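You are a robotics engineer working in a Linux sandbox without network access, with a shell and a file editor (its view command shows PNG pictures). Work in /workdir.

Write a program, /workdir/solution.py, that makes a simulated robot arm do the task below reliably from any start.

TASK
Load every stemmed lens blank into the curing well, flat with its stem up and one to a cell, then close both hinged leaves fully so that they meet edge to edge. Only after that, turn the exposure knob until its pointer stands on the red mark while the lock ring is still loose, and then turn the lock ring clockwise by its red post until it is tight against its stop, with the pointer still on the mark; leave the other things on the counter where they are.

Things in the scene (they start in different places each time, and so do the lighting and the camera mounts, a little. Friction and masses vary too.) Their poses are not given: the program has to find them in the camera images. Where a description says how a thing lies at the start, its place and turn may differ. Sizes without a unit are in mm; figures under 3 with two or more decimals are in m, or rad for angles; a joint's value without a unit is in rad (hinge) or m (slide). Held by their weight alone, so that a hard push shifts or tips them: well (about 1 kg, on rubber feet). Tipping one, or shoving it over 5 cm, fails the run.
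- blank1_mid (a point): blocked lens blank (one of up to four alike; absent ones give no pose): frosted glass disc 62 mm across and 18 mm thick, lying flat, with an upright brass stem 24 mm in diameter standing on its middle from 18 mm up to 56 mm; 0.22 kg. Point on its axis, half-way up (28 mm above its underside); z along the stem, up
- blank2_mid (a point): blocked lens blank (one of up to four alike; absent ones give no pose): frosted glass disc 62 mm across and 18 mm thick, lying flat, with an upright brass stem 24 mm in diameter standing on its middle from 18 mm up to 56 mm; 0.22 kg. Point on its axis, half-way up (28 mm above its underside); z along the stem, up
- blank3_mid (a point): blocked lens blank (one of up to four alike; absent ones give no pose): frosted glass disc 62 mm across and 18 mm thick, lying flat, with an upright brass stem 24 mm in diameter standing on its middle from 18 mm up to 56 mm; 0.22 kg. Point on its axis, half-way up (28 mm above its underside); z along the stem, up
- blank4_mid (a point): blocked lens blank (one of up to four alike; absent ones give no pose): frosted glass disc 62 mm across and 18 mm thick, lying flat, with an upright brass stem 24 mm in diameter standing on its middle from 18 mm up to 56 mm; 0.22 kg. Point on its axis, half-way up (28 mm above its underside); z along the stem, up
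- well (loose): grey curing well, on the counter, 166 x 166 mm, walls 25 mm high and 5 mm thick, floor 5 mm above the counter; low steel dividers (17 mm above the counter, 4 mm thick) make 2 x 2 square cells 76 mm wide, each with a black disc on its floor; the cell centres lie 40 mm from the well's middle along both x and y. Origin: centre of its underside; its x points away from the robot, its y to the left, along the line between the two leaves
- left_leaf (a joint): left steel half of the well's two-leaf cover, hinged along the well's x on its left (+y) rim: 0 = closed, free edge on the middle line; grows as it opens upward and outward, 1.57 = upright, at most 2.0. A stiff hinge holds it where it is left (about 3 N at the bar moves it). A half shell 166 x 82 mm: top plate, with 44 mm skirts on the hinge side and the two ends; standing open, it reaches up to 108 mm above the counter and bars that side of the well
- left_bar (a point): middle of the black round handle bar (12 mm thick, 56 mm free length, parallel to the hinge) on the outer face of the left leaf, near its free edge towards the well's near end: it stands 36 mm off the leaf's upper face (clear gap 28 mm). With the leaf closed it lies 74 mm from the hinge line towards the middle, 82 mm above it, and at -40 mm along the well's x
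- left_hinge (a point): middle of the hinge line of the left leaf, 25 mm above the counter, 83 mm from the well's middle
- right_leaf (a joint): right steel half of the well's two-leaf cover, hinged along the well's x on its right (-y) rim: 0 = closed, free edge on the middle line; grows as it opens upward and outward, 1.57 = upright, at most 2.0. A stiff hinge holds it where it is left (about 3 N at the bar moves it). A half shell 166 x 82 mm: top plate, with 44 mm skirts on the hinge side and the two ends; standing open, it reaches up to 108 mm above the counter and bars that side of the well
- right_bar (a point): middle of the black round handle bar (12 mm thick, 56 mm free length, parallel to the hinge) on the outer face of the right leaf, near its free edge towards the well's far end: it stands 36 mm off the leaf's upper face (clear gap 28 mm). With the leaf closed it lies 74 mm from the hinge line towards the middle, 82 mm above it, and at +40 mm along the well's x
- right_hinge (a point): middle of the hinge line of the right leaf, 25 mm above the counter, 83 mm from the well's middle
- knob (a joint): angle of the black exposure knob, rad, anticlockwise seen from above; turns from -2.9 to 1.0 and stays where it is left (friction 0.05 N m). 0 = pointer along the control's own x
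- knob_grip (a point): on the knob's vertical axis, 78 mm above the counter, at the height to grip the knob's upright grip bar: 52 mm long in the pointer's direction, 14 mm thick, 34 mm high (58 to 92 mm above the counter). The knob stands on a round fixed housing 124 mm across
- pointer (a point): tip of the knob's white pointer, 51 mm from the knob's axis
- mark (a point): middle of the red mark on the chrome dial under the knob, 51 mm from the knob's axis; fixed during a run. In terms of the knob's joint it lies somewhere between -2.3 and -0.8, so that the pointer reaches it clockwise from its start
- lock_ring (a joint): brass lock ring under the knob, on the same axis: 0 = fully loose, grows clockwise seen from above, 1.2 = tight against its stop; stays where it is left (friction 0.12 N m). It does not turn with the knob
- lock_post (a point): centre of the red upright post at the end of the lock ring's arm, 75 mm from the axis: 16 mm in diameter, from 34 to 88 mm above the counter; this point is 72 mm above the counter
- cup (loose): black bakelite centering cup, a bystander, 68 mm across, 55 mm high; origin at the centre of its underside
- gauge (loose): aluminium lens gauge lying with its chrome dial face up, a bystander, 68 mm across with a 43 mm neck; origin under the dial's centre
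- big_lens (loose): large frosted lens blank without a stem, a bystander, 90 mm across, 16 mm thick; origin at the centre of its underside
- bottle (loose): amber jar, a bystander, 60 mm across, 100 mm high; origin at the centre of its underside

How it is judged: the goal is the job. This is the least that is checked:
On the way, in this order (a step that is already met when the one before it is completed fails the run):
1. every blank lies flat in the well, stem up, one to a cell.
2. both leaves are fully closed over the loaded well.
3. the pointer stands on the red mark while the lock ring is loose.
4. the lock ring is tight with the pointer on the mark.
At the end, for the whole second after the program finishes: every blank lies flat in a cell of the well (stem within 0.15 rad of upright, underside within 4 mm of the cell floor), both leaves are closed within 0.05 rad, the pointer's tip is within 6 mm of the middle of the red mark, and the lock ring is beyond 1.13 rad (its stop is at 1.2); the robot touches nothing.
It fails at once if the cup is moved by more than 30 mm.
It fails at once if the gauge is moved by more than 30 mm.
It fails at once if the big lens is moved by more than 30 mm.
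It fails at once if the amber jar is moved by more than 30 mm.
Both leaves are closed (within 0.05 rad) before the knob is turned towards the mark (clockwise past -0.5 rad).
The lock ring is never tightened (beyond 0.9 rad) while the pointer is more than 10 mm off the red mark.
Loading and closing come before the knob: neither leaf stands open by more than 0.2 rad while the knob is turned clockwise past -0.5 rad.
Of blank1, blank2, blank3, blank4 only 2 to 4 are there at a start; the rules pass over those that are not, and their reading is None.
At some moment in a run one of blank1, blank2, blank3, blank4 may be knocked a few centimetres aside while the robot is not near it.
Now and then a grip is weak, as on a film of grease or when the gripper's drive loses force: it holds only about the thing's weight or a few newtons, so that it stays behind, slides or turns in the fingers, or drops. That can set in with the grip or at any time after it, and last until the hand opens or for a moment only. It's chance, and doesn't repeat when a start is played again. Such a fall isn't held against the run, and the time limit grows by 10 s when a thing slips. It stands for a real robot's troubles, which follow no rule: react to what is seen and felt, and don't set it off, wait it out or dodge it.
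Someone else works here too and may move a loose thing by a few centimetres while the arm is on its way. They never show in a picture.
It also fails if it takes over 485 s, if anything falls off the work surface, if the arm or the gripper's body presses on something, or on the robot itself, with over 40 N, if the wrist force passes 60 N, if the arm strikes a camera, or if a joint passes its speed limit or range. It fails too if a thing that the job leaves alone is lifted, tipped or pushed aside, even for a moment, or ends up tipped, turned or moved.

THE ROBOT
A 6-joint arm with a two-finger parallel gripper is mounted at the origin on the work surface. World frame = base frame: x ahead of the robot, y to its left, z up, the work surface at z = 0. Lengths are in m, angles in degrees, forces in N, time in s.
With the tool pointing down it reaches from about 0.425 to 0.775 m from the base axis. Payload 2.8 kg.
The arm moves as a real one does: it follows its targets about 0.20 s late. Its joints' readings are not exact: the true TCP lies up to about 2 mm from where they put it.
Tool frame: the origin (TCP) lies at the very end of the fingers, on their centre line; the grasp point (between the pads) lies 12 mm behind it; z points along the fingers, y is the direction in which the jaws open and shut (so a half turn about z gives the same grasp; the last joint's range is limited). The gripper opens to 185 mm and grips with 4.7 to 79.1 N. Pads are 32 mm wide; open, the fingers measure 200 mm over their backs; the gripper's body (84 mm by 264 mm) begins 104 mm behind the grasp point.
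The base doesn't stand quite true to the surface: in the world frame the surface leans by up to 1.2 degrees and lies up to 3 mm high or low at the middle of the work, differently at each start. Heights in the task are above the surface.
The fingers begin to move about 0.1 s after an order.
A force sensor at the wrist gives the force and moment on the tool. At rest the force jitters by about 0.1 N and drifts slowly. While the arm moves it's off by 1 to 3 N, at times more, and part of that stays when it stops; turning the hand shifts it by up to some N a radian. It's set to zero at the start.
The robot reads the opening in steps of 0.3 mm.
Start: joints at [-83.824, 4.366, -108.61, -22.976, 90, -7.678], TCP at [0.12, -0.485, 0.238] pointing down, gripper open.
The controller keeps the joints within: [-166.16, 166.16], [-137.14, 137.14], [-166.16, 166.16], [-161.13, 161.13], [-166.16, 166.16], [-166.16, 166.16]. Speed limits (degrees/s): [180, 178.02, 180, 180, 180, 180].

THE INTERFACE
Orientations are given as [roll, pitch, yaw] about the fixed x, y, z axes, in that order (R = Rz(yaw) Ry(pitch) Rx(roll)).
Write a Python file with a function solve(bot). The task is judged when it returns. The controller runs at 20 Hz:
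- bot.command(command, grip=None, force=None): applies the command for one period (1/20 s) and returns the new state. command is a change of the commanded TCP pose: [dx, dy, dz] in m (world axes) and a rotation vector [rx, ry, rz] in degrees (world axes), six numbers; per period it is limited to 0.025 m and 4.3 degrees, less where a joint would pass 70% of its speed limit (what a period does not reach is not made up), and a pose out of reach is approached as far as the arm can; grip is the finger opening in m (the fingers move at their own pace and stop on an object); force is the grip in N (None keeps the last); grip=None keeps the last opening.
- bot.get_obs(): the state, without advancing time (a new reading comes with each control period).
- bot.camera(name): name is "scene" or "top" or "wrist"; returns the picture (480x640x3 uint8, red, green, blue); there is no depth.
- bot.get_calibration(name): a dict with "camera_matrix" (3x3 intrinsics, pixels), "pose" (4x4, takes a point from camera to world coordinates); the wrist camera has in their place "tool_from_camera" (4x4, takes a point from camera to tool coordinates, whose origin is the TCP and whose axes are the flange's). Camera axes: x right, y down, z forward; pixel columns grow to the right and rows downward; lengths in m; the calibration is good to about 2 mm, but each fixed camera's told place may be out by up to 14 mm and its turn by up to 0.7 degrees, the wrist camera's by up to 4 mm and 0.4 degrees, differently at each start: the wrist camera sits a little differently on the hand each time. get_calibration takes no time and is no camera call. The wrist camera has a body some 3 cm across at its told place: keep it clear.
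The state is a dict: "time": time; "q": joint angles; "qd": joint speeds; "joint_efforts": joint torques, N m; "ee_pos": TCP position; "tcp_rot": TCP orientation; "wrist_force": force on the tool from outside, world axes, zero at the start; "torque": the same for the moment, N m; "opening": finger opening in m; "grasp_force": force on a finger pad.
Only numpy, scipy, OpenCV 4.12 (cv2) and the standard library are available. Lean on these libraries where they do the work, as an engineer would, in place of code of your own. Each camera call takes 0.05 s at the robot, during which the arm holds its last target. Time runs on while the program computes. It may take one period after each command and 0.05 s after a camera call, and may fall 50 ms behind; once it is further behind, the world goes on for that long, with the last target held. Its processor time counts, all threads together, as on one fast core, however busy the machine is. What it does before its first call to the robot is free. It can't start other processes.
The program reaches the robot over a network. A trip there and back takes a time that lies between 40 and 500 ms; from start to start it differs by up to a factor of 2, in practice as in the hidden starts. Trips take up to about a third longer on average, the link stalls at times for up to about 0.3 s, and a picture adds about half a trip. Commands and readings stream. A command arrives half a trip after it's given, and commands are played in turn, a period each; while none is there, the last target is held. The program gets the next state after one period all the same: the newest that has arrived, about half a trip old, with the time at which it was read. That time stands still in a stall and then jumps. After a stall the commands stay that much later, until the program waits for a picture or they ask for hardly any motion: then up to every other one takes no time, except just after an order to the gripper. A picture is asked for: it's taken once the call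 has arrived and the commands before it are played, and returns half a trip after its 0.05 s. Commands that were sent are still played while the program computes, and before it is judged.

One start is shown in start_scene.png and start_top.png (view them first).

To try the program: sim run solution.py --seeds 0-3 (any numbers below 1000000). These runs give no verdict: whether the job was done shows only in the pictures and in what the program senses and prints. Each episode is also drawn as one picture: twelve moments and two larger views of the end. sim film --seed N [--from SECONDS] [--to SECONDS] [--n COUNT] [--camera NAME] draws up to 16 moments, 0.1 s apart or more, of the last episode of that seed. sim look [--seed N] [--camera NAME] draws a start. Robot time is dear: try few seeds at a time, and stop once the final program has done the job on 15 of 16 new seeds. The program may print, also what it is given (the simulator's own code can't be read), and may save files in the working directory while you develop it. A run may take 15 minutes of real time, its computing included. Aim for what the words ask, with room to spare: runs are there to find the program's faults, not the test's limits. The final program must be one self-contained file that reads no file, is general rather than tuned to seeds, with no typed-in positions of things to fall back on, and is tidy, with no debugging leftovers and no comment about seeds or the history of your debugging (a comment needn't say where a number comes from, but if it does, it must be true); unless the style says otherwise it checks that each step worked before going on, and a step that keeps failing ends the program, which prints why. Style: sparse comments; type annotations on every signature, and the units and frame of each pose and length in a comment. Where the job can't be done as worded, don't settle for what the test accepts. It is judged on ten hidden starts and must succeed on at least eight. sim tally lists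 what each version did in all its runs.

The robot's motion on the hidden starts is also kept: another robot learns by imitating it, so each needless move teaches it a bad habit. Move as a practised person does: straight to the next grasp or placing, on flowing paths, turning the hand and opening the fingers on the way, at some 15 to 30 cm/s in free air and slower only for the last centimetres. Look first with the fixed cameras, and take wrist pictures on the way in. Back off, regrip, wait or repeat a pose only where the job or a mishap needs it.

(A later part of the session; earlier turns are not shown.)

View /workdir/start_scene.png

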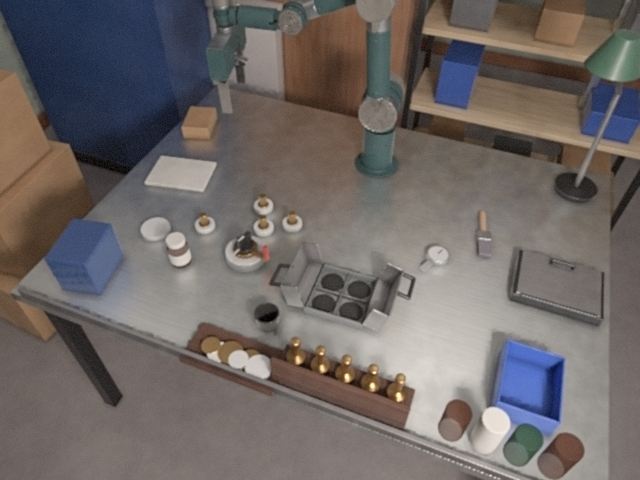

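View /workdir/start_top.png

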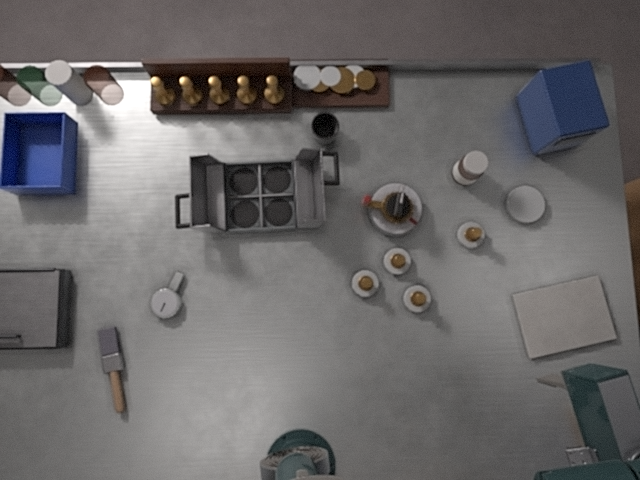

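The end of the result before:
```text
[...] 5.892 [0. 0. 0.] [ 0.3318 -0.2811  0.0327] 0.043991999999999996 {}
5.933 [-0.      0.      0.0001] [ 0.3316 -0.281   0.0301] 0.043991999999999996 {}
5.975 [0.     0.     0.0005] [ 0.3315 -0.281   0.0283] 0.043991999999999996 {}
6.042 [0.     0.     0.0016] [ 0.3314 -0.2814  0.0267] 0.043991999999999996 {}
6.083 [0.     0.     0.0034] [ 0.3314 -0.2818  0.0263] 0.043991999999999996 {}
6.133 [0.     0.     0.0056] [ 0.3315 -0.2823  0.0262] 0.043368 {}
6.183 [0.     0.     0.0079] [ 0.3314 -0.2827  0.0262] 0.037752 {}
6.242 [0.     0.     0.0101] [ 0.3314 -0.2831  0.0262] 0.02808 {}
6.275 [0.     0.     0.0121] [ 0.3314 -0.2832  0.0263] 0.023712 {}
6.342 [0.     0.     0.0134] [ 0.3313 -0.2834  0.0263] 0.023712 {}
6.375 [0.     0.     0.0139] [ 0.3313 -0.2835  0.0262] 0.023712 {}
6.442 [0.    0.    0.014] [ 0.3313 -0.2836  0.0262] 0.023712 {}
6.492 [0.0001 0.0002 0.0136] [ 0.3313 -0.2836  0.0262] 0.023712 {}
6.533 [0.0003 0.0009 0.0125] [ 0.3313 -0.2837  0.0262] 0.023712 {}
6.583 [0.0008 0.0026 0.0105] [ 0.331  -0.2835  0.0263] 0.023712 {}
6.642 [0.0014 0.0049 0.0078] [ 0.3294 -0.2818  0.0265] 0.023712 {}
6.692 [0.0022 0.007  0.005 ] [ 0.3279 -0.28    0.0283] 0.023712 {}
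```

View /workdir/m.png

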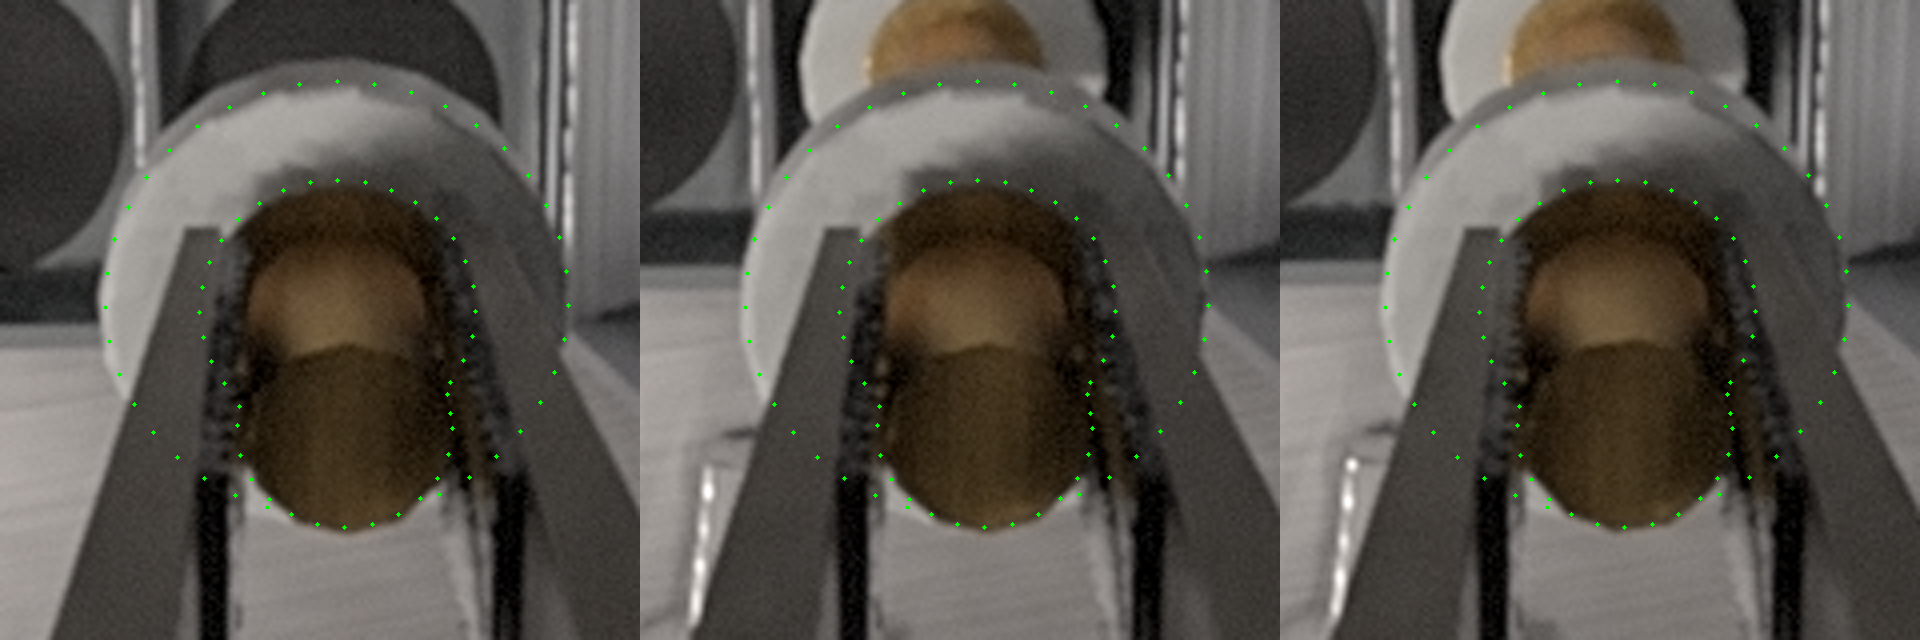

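```bash
cd /workdir; cat > t5.py <<'E'
from solution import *
import pickle
cal,shots,log=pickle.load(open('data/p1.pkl','rb'))
K=cal['top']['camera_matrix'];T=cal['top']['pose'];res=[]
for s in range(42):
    im=cv2.imread(f'tops/{s}.png');v=View(im[...,::-1],K,T);c=Counter()
    w=find_well(v,c);k=find_control(v,np.array([.55,0,0]),workspace(.004)-(.55,0,0),c)
    g=cv2.GaussianBlur(im.mean(2),(0,0),6);g[:122]=255;g[175:]=255;g[:,:280]=255;g[:,360:]=255
    y,x=np.unravel_index(g.argmin(),g.shape);cup=v.at_height((x,y),.055)
    def clr(p,r):
        d=(p-w.bar(RIGHT))@w.pose[:3,:3];return np.hypot(max(abs(d[0])-.016,0),max(abs(d[1])-.0215,0))-r
    res.append((round(clr(cup,.034)*1e3),s,round(w.angle(RIGHT),2),round(clr(k.point(k.post,.075,0,c),.008)*1e3)))
print(sorted(res)[:8]);print(sorted(r[3] for r in res)[:5])
E
python3 t5.py
python3 - <<'E'
s=open('part2.py').read()
def rep(a,b):
    global s
    assert a in s,a
    s=s.replace(a,b)
def between(a,b,new):
    global s
    i=s.index(a);j=s.index(b,i);s=s[:i]+new+s[j:]
rep('''    def look(self, free: bool = True) -> View:
        """A wrist picture at rest, with the hand masked; free says that the hand touches nothing fixed."""
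        self.hold(0.25)''','''    def look(self, settle: float = 0.3) -> View:
        """A wrist picture after the arm has had a time (s) to settle, with the hand masked."""
        self.hold(settle)''')
rep('''        if free:
            self.target = hand_pose(tool[:3, 3], *self.target[3:])
''','')
rep('''    def top_view''','''    def align(self) -> None:
        """Take the position read at rest in free air as the commanded one, which removes the arm's sag."""
        self.target = hand_pose(self.state["ee_pos"], *self.target[3:])

    def top_view''')
between('BAR_GRASP_DEPTH =','def stem_lost','''STEM_OPENING, BAR_OPENING, PUSH_OPENING, KNOB_OPENING = 0.044, 0.028, 0.020, 0.040  # m
STEM_FORCE = 15.0  # N
LIGHT_FORCE = 6.0  # N; the fingers give way at twice this, which limits every force on hinged things
SHUT = 0.04  # rad, of both leaves together
ON_MARK = 0.05  # rad between pointer and mark


''')
between('        rise = [','    def descend','''        rise = []
        if start[2] < level - 0.02:
            rise = [Stop(at_z(start, start[2] + 0.006), NEAR_SPEED, 0.0), Stop(at_z(start, level))]
        return self.arm.move([*rise, Stop(goal)], mishap)

    def hover(self, goal: Array, height: float = HOVER_H, settle: float = 0.3) -> View:
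        if not self.travel(goal, height):
            raise Failure("the hand ran into something on its way")
        view = self.arm.look(settle)
        self.arm.align()
        return view

''')
rep('''            view = self.arm.look()
''','''            view = self.arm.look(0.4)
            self.arm.align()
''')
between('        start = apply(tool, (expected','        view.hide(cylinder_points(held','''        held = held_blank(view, tool, expected)
''')
rep("view = self.hover(lookout, height)","view = self.hover(lookout, height, 0.5)")
between('    def swing_leaf','    def knob_turn','''    def push_pose(self, side: int, angle: float, start: float, lead: float) -> Array:
        """Hand pose astride a leaf's bar at a leaf angle, lead (m) ahead of it towards the well's middle."""
        # The pad slides up the bar while the bar rises and down it while it sinks, so friction helps the swing.
        depth = 0.009 + 0.011 * max((angle - 0.9) / max(start - 0.9, 0.5), (0.9 - angle) / 0.9)
        point = self.well.with_angle(side, angle).bar(side) - side * lead * self.well.pose[:3, 1] - depth * UP
        return hand_pose(point, self.well.yaw)

    def swing_leaf(self, side: int) -> bool:
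        """Push a leaf shut by its bar; returns whether the hand went the whole way."""
        start, lead = self.well.angle(side), PUSH_OPENING / 2 - BAR_R
        self.arm.grip(BAR_OPENING, LIGHT_FORCE)
        done = self.descend(self.push_pose(side, start, start, 0.0), self.arm.target[2] - 0.005, 0.02)
        if done:
            self.arm.grip(PUSH_OPENING, LIGHT_FORCE)
            arc = [Stop(self.push_pose(side, angle, start, lead), 0.15 if angle > 0.1 else 0.05)
                   for angle in np.linspace(start, 0, int(start / 0.05) + 2)[1:]]
            done = self.arm.move([*arc, Stop(self.push_pose(side, 0, start, lead + 0.004), 0.03)])
            self.arm.hold(0.2)
        self.arm.grip(KNOB_OPENING if done else BAR_OPENING, LIGHT_FORCE, 0.1)
        self.well = self.well.with_angle(side, 0.0 if done else 0.8)
        return done

    def close_leaves(self) -> None:
        """Close the right leaf, over which the hand stands, and then the left."""
        side = RIGHT
        for _ in range(2 + TRIES):
            if self.swing_leaf(side) and self.well.angle(-side) < 0.15:
                self.well, support = self.well.fitted(self.arm.look(), self.filled, 0.003)
                if support > 0.4 and self.well.angle(LEFT) + self.well.angle(RIGHT) < SHUT:
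                    return
                print("the leaves do not meet yet")
            side = LEFT if self.well.angle(LEFT) > self.well.angle(RIGHT) else RIGHT
            self.look_at_leaf(side)
        raise Failure("the leaves could not be closed")

    def look_at_control(self) -> None:
        yaw = self.knob_yaw()
        view = self.hover(self.above(self.control[:3] - 0.025 * heading(yaw), HOVER_H, yaw), settle=0.5)
        self.control = find_control(view, np.array(self.control[:3]), grid(0.04, 0.04, 0.002), self.counter)

''')
between('    def set_knob','    def post_grasp','''    def set_knob(self) -> None:
        for _ in range(TRIES):
            self.look_at_control()
            grasp = hand_pose(self.control.point(0, 0, KNOB_GRASP_H, self.counter), self.knob_yaw())
            if not self.descend(grasp, grasp[2] + 0.045, 0.02):
                continue
            self.arm.hold(0.1)
            for _ in range(2):
                self.arm.grip(0.0, LIGHT_FORCE, 0.25)
                turned = self.arm.move([Stop(self.arm.target + (0, 0, 0, self.knob_turn(), 0))])
                self.arm.hold(0.2)
                self.arm.grip(KNOB_OPENING, LIGHT_FORCE)
                self.reread_control(self.arm.look())
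                if self.pointer_error() < ON_MARK:
                    return
                print("the pointer is not on the mark yet")
                if not turned or self.pointer_error() > 0.15:
                    break
                self.control = self.control._replace(pointer=self.control.pointer)
        raise Failure("the pointer could not be set on the mark")

''')
between('    def tighten_ring','def solve','''    def sweep_ring(self, start: float, end: float) -> None:
        """Lead the post clockwise between two world headings, or until its stop pushes the fingers apart."""
        gripped = False

        def at_stop(state: State) -> bool:
            nonlocal gripped
            closed = state["opening"] < 2 * POST_R + 0.003
            gripped = gripped or closed
            return gripped and not closed

        self.arm.grip(0.0, LIGHT_FORCE, 0.25)
        angles = np.linspace(start, end, int((start - end) / 0.04) + 2)[1:]
        self.arm.move([Stop(self.post_grasp(angle), 0.25 if angle > end + 0.2 else 0.05) for angle in angles], at_stop)

    def tighten_ring(self) -> None:
        loose = self.control.post % (2 * np.pi)
        for attempt in range(TRIES):
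            angle = loose + wrap(self.control.post - loose)
            grasp, level = self.post_grasp(angle), self.control.z + POST_H + 0.025
            if not self.arm.move([Stop(at_z(self.arm.target, level), blend=0.02), Stop(at_z(grasp, level), blend=0.02),
                                  Stop(at_z(grasp, grasp[2] + 0.015)), Stop(grasp, NEAR_SPEED)]):
                raise Failure("the hand ran into something at the post")
            self.arm.hold(0.1)
            self.sweep_ring(angle, min(loose - RING_TRAVEL - 0.05, angle - 0.08))
            self.reread_control(self.arm.look())
            pressing = self.arm.force()
            self.arm.grip(max(KNOB_OPENING, self.arm.state["opening"] + 0.014), LIGHT_FORCE, 0.15)
            self.travel(self.above(self.arm.target, HOVER_H, self.arm.target[3]))
            self.arm.hold(0.3)
            resistance = (pressing - self.arm.force()) @ heading(self.control.post + np.pi / 2)
            if resistance > LIGHT_FORCE and wrap(loose - self.control.post) > RING_TRAVEL - 0.3:
                return
            print("the lock ring is not tight yet")
        raise Failure("the lock ring could not be tightened")

    def run(self) -> None:
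        self.load()
        self.close_leaves()
        self.set_knob()
        self.tighten_ring()
        if self.pointer_error() > 2 * ON_MARK:
            raise Failure("the pointer left the mark while the ring was tightened")
        print(f"done: {self.count} blanks loaded, leaves closed, pointer on the mark, ring tight")


''')
rep("                self.control = self.control._replace(pointer=self.control.pointer)\n","")
rep("for attempt in range","for _ in range")
open('part2.py','w').write(s)
s=open('part1.py').read()
rep('class Well:','''def held_blank(view: View, tool: Array, grasped: Array) -> Array:
    """World pose of the blank in the hand, which may have slid or turned from its grasped pose in the tool frame."""
    def pose(slide: float, turn: float) -> Array:
        upright = frame((grasped[0, 3], 0, slide - 0.012), rot(y=turn)) @ frame((0, 0, grasped[2, 3] + 0.012))
        return tool @ upright @ frame((0, 0, 0), rot(x=np.pi))

    def model(values: Array) -> Array:
        return placed(pose(*values), edges)

    edges = blank_edges(view, pose(0, 0))
    edges = np.vstack([edges[edges[:, 6] == BRASS], circle((0, 0, 0.002), DISC_R, GREY, 0, 40)[np.r_[-9:10]]])
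    starts = [(slide, turn) for slide in np.arange(0, 0.025, 0.003) for turn in np.arange(-0.3, 0.31, 0.05)]
    start = max(starts, key=lambda values: view.match(model(values))[0] - 3 * values[0] - 0.3 * abs(values[1]))
    slide, turn = view.fit(model, start, (0.002, 0.02), (3, 2)).values
    return pose(slide if slide > 0.003 else 0.0, turn if abs(turn) > 0.06 else 0.0)


class Well:''')
open('part1.py','w').write(s)
E
cat > mk.sh <<'E'
cat part1.py part2.py > solution.py; cat solution.py hooks.py > dev.py
E
sh mk.sh; sim run dev.py --seeds 1; python3 show.py $(ls -t data/r_*|head -1)
```

View /workdir/m.png

View /workdir/m2.png

```text
[(29, 5, 1.91, 110), (34, 9, 1.76, 133), (40, 3, 1.73, 164), (41, 16, 1.73, 217), (68, 17, 1.79, 122), (68, 36, 1.79, 162), (69, 6, 1.73, 35), (71, 40, 1.64, 184)]
[16, 25, 35, 57, 66]
seed 1: stopped at 46.37 s: the force at the wrist passed 60 N (46.37 s, 0.92 s of it while the program computed)
  peaks (forces smoothed over 0.04 s; joint_speed as a share of its limit): {'wrist_N': 60.29, 'joint_speed': 0.42}; upsets: ['blank4 knocked at 41.4 s']
seed 1 drawn, picture: /workdir/pics/film_4_1.png
1 run
#0 wrist __init__ t=0.45 [ 0.1197 -0.485   0.2377] yaw -76.1 open 0.1847 qd 0.2 [ 0.1 -0.   0.1]
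       calibrate_wrist [-0.0024  0.0014 -0.0024 -0.0057] 0.97
#1 top __init__ t=1.19 [ 0.1197 -0.485   0.2377] yaw -76.1 open 0.1847 qd 0.1 [-0.1 -0.1  0. ]
#2 wrist hover t=4.43 [ 0.3383 -0.2818  0.136 ] yaw -10.7 open 0.0440 qd 0.2 [-5.5 -2.  -0.1]
       fit_blank [ 0.3306 -0.2835 -0.0053  0.0014  0.0006] 0.76
#3 wrist load_blank t=9.88 [0.4824 0.2413 0.1646] yaw -10.7 open 0.0237 qd 0.4 [-5.4 -2.4 -2.1]
       fit_blank [0.4805 0.2436 0.1316 0.0521 0.0149] 0.68
       fit_blank [0.4803 0.2438 0.1299 0.0528 0.0015] 0.64
       fit_blank [ 0.4784  0.2449  0.1194  0.0235 -0.009 ] 0.42
       fitted [ 0.5166  0.272   0.0033 -0.1763  1.6059  1.8279] 0.71
       fitted [ 0.5166  0.272   0.0045 -0.1735  1.5862  1.8166] 0.72
#4 wrist hover t=14.99 [ 0.5824 -0.2318  0.1327] yaw -9.9 open 0.0440 qd 0.3 [-5.4 -2.1  0. ]
       fit_blank [ 0.5753 -0.2349 -0.0036  0.0017  0.0015] 0.78
#5 wrist load_blank t=20.12 [0.4704 0.2383 0.1681] yaw -10.0 open 0.0237 qd 0.3 [-5.5 -2.1 -1.6]
       fit_blank [0.4681 0.2401 0.1371 0.0496 0.042 ] 0.65
       fit_blank [ 0.4676  0.2411  0.1314  0.0522 -0.0019] 0.76
       fit_blank [ 0.4666  0.2423  0.1228  0.0511 -0.0372] 0.53
       fitted [ 0.5162  0.2723  0.0046 -0.1756  1.5916  1.809 ] 0.74
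       fitted [ 0.5162  0.2723  0.0045 -0.1756  1.5922  1.8091] 0.74
#6 wrist hover t=25.52 [ 0.4979 -0.2629  0.1314] yaw -10.0 open 0.0440 qd 0.2 [-5.4 -2.   0. ]
       fit_blank [ 0.4904 -0.2663 -0.0048  0.0011  0.0013] 0.75
#7 wrist load_blank t=30.85 [0.4697 0.2388 0.1684] yaw -10.1 open 0.0237 qd 0.4 [-5.3 -2.  -1.7]
       fit_blank [0.4678 0.2406 0.135  0.0374 0.0174] 0.68
       fit_blank [0.4674 0.2413 0.1326 0.0442 0.0026] 0.68
       fit_blank [ 0.467   0.2419  0.1261  0.0365 -0.0353] 0.50
       fitted [ 0.5164  0.2726  0.0048 -0.1758  1.5908  1.808 ] 0.71
       fitted [ 0.5165  0.2726  0.0048 -0.1759  1.5897  1.8078] 0.72
#8 wrist hover t=35.04 [0.4971 0.1654 0.1376] yaw -10.1 open 0.0440 qd 0.2 [-5.3 -1.9  0. ]
       fitted [ 0.5163  0.2693  0.0046 -0.1753  1.6375  1.8085] 0.83
       fitted [ 0.5163  0.2693  0.0046 -0.1751  1.6462  1.8086] 0.83
       fit_blank [ 0.4723  0.2368  0.0098  0.     -0.001 ] 0.78
       fit_blank [0.5508 0.2217 0.0095 0.0021 0.0008] 0.77
       fit_blank [ 0.4866  0.3161  0.0115 -0.0002 -0.0003] 0.76
#9 wrist hover t=41.31 [0.4768 0.3872 0.1413] yaw -10.1 open 0.0281 qd 0.4 [-5.2 -2.1  0. ]
       fitted [ 0.5158  0.2837  0.0039 -0.1678  1.6035  0.0441] 0.61
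       fitted [ 0.5161  0.2835  0.0038 -0.1641  1.6137  0.045 ] 0.66
#10 wrist hover t=47.19 [0.4977 0.176  0.1376] yaw -9.4 open 0.0281 qd 0.2 [-5.4 -1.9  0. ]
       fitted [ 0.5146  0.2805  0.0058 -0.159  -0.027   0.0879] 0.45
       fitted [ 0.5152  0.2807  0.0068 -0.1549 -0.0344  0.1018] 0.41
#11 wrist close_leaves t=50.25 [0.5535 0.2639 0.1033] yaw -8.9 open 0.0119 qd 0.2 [-5.6 -3.1 18.3]
       fitted [ 0.5132  0.2808  0.0058 -0.1503 -0.0378 -0.0122] 0.64
#12 wrist hover t=53.39 [ 0.5383 -0.0878  0.1342] yaw 36.8 open 0.0359 qd 0.4 [-6.3 -6.2 -0.1]
       find_control [ 0.5483 -0.0776 -0.0029] 0.70
       fit_control [ 0.5484 -0.0779 -0.0042  0.6834 -2.1114  2.2693] 0.71
#13 wrist set_knob t=56.04 [ 0.5482 -0.0773  0.0636] yaw 28.4 open 0.0140 qd 1.1 [-29.8   3.4  23.3]
       fit_control [ 0.5487 -0.0756 -0.0026  0.5033 -2.1114  2.2566] 0.65
#14 wrist hover t=58.09 [ 0.527  -0.0883  0.1334] yaw 28.8 open 0.0359 qd 0.3 [-6.2 -5.5  0.1]
       find_control [ 0.5482 -0.0754 -0.0019] 0.68
       fit_control [ 0.5482 -0.0755 -0.0025  0.4746 -2.1098  2.2798] 0.72
#15 wrist set_knob t=62.76 [ 0.5502 -0.0744  0.0666] yaw -120.7 open 0.0147 qd 0.2 [ 36.3  -1.5 -17.7]
       fit_control [ 0.5488 -0.0764 -0.002  -2.0718 -2.1099  2.2242] 0.43
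#16 wrist tighten_ring t=68.39 [ 0.5855 -0.0109  0.0649] yaw -122.4 open 0.0265 qd 0.5 [-16.5  -0.5  15.2]
       fit_control [ 0.5506 -0.074  -0.0024 -2.1174 -2.1201  1.1547] 0.71
#17 wrist tighten_ring t=72.10 [ 0.5866 -0.0084  0.0636] yaw -122.5 open 0.0256 qd 0.2 [-18.3  -3.3  13.3]
       fit_control [ 0.5508 -0.0739 -0.0024 -2.1113 -2.1167  1.16  ] 0.73
#18 wrist tighten_ring t=75.82 [ 0.5869 -0.0087  0.0638] yaw -122.5 open 0.0265 qd 0.2 [-17.9  -2.5  14. ]
       fit_control [ 0.5508 -0.0739 -0.0023 -2.1179 -2.1198  1.1578] 0.72
#19 wrist tighten_ring t=79.67 [ 0.5867 -0.0084  0.0637] yaw -122.5 open 0.0259 qd 0.2 [-18.2  -3.   13.4]
       fit_control [ 0.5509 -0.0739 -0.0024 -2.1112 -2.1147  1.1612] 0.73
```

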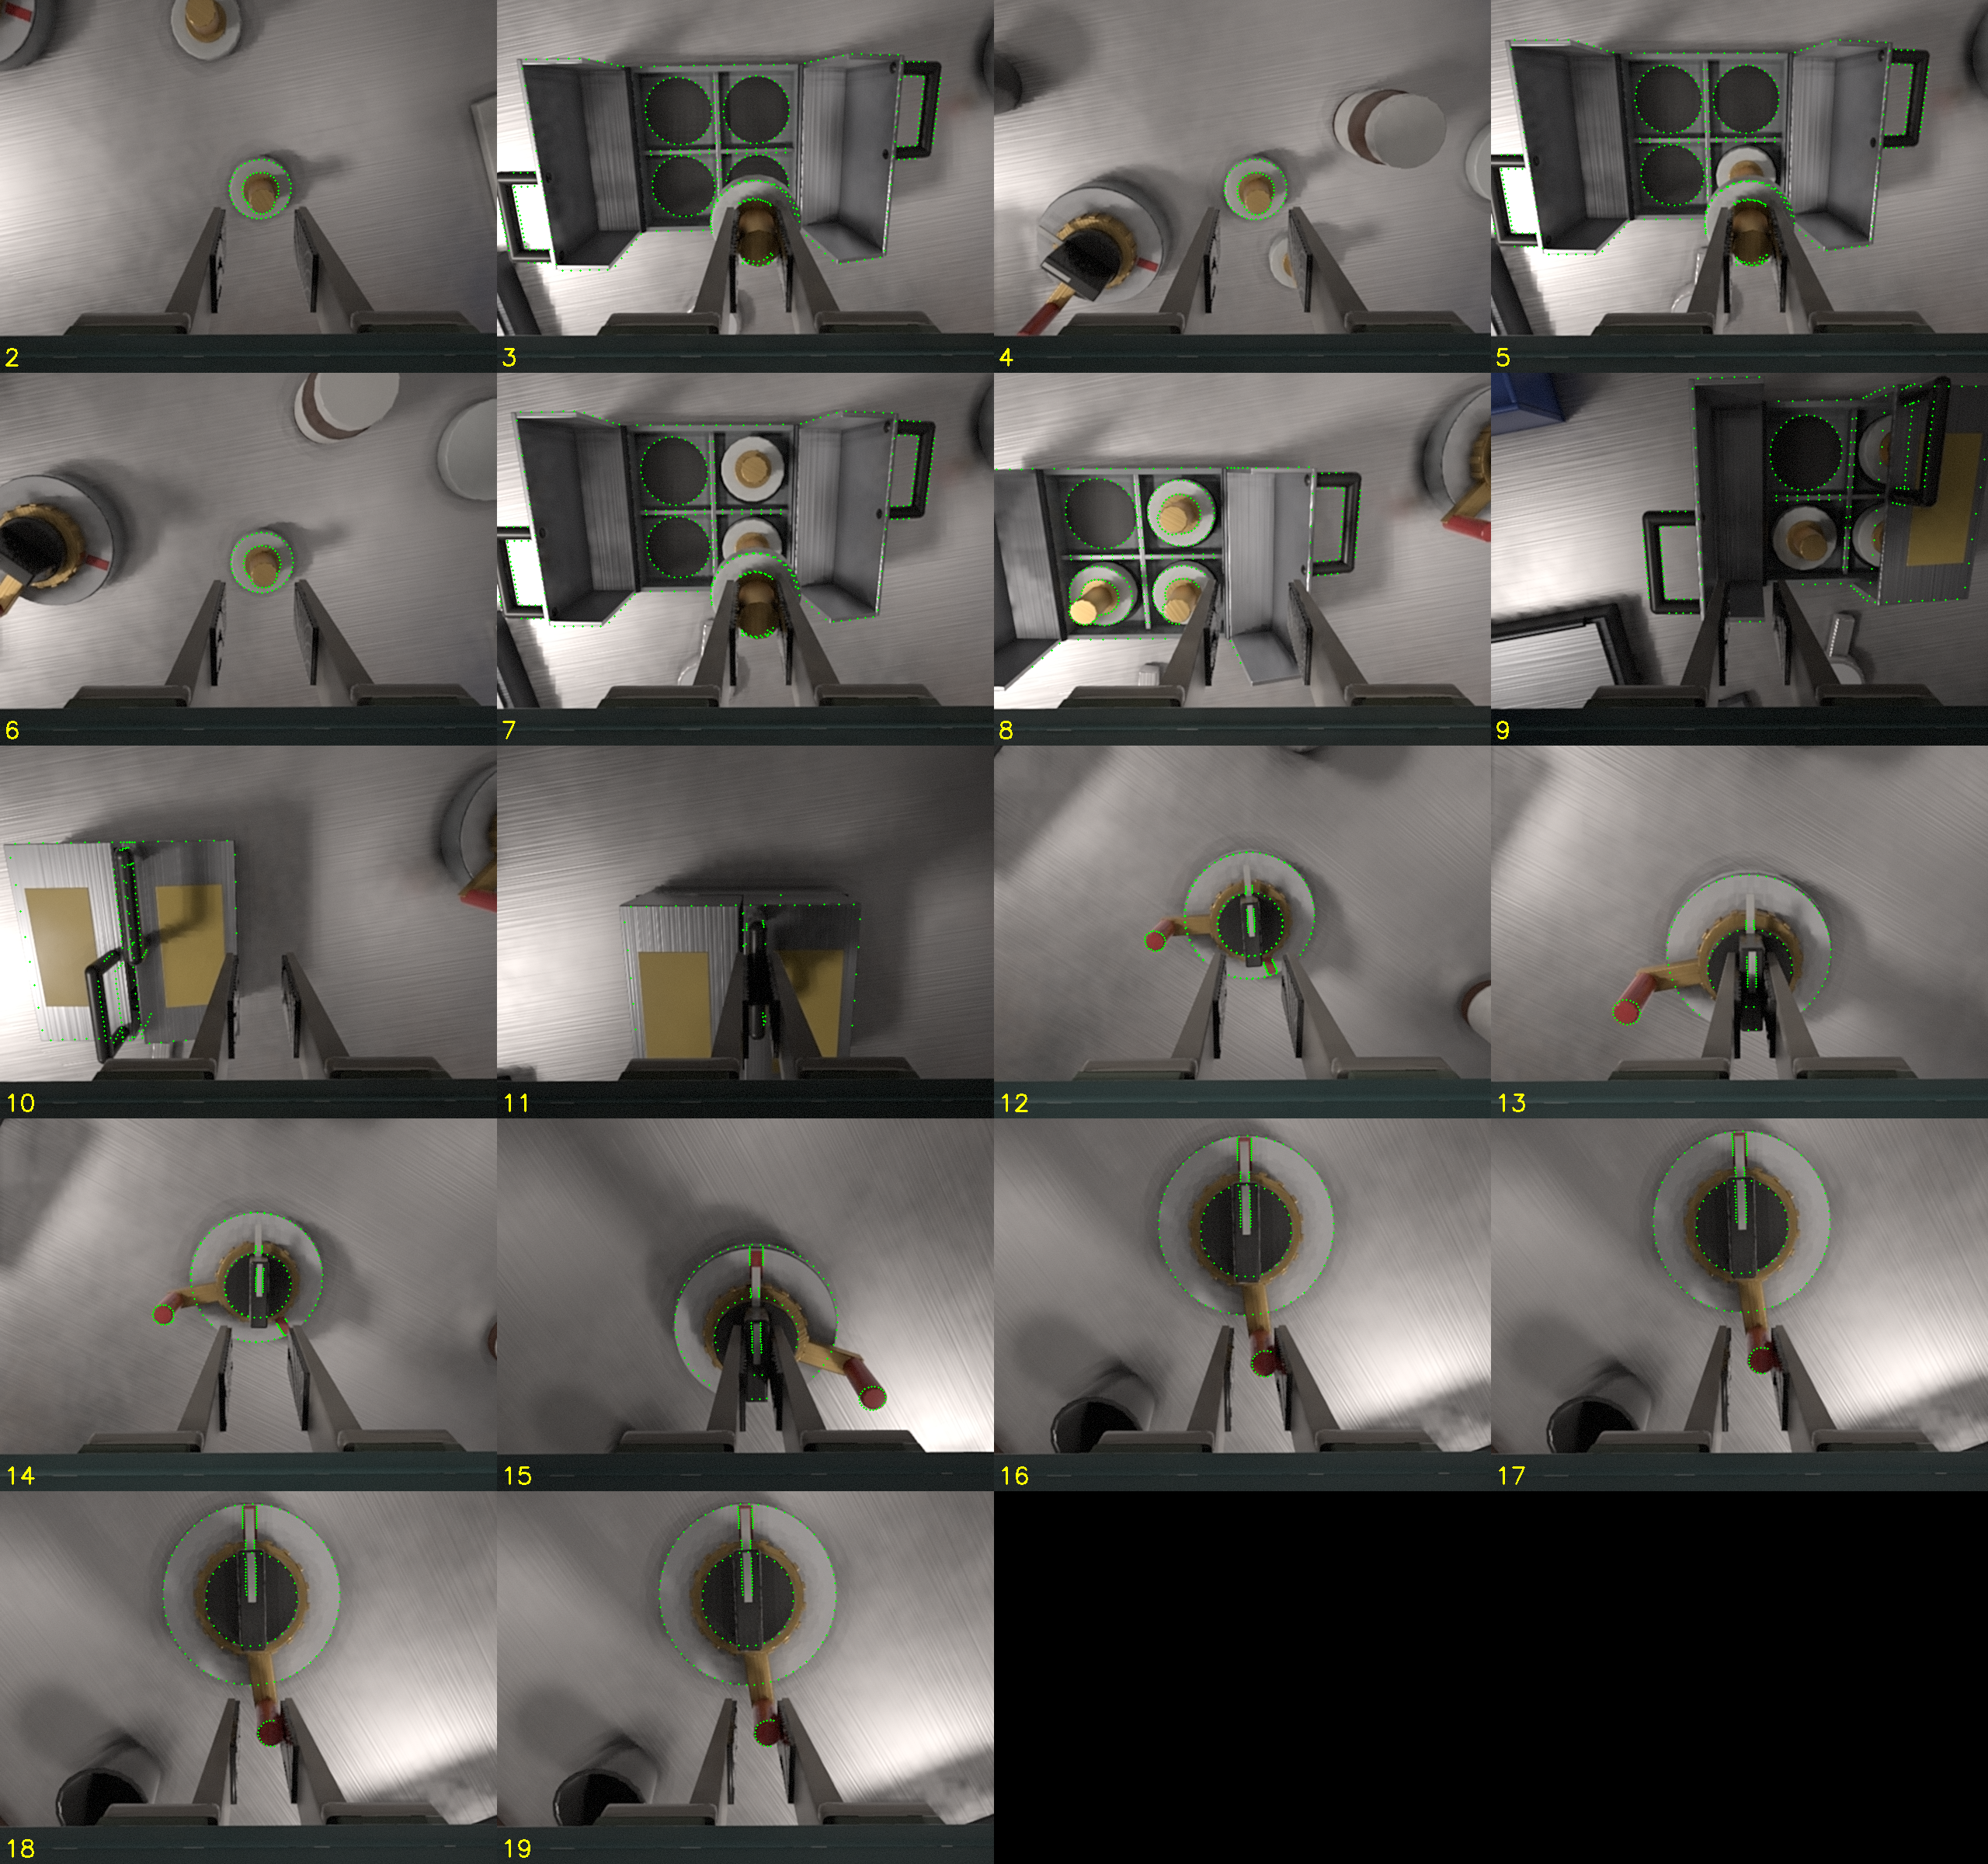

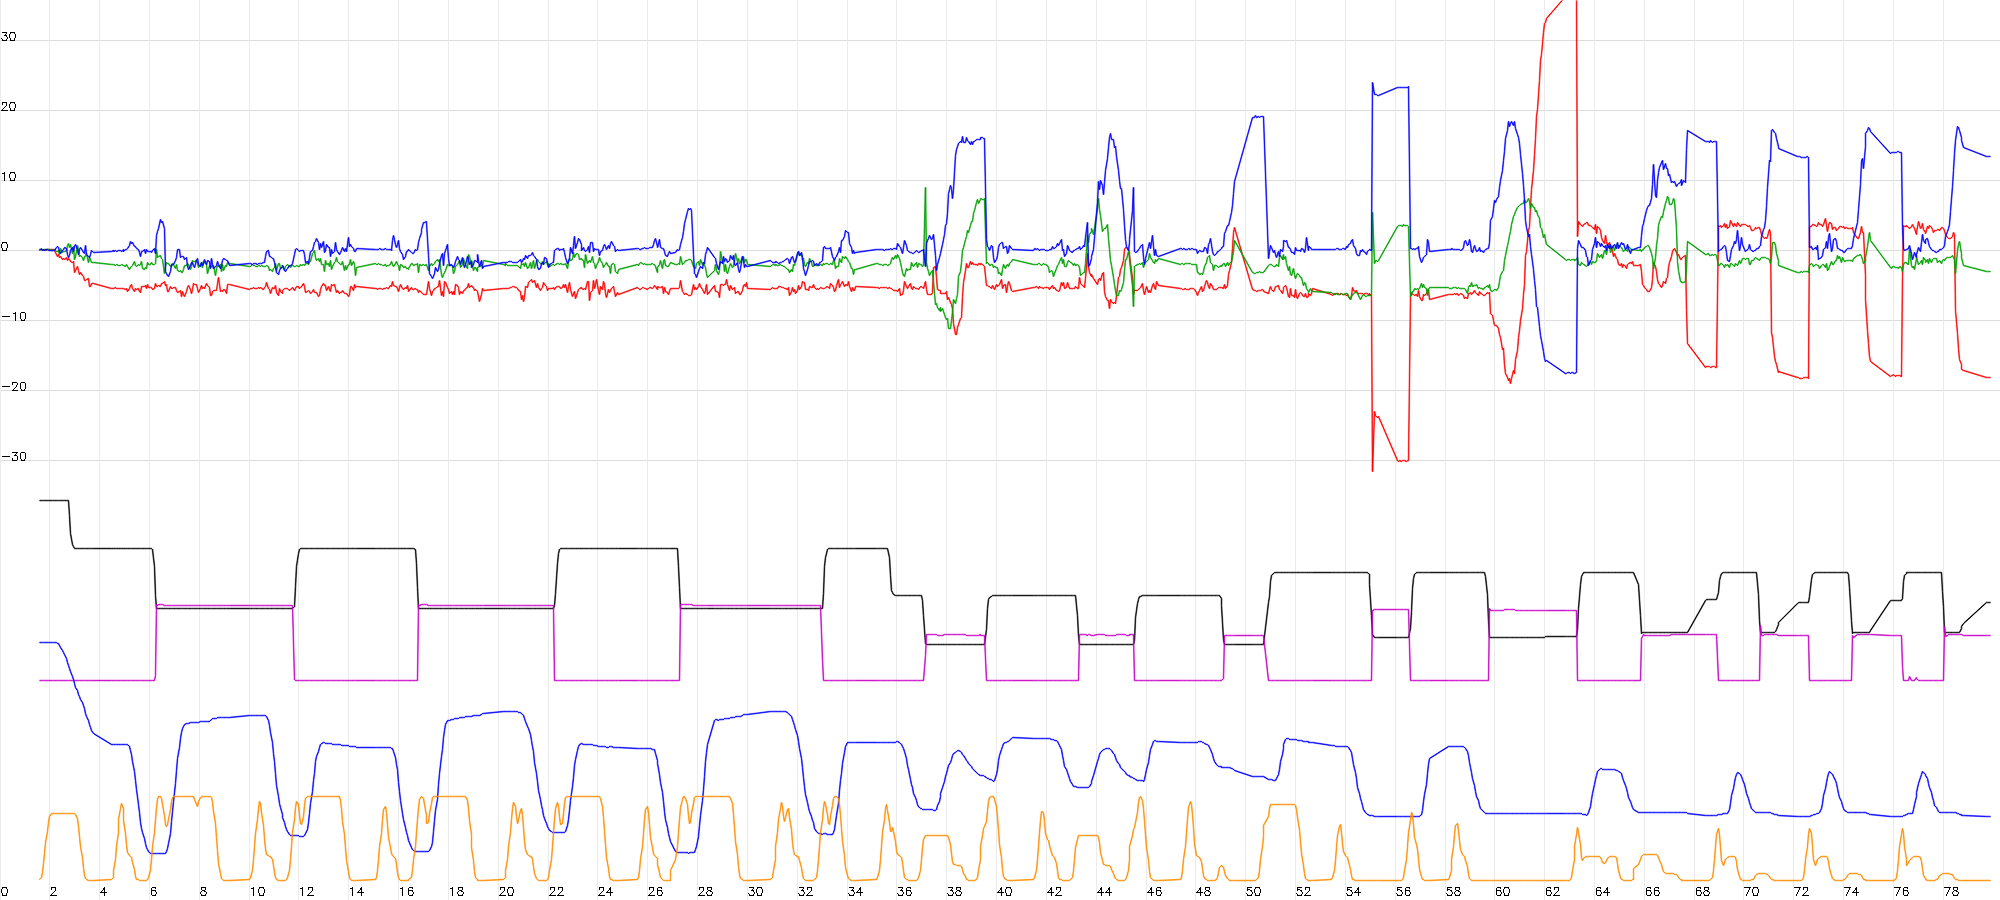

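```bash
cd /workdir; ls data; sim film --seed 1 --from 24 --to 46.4 --n 16
```

View /workdir/pics/film_4_1.png

```text
ba.pkl
p0.pkl
p1.pkl
r_93418.pkl
picture: /workdir/pics/part_0_1.png
```

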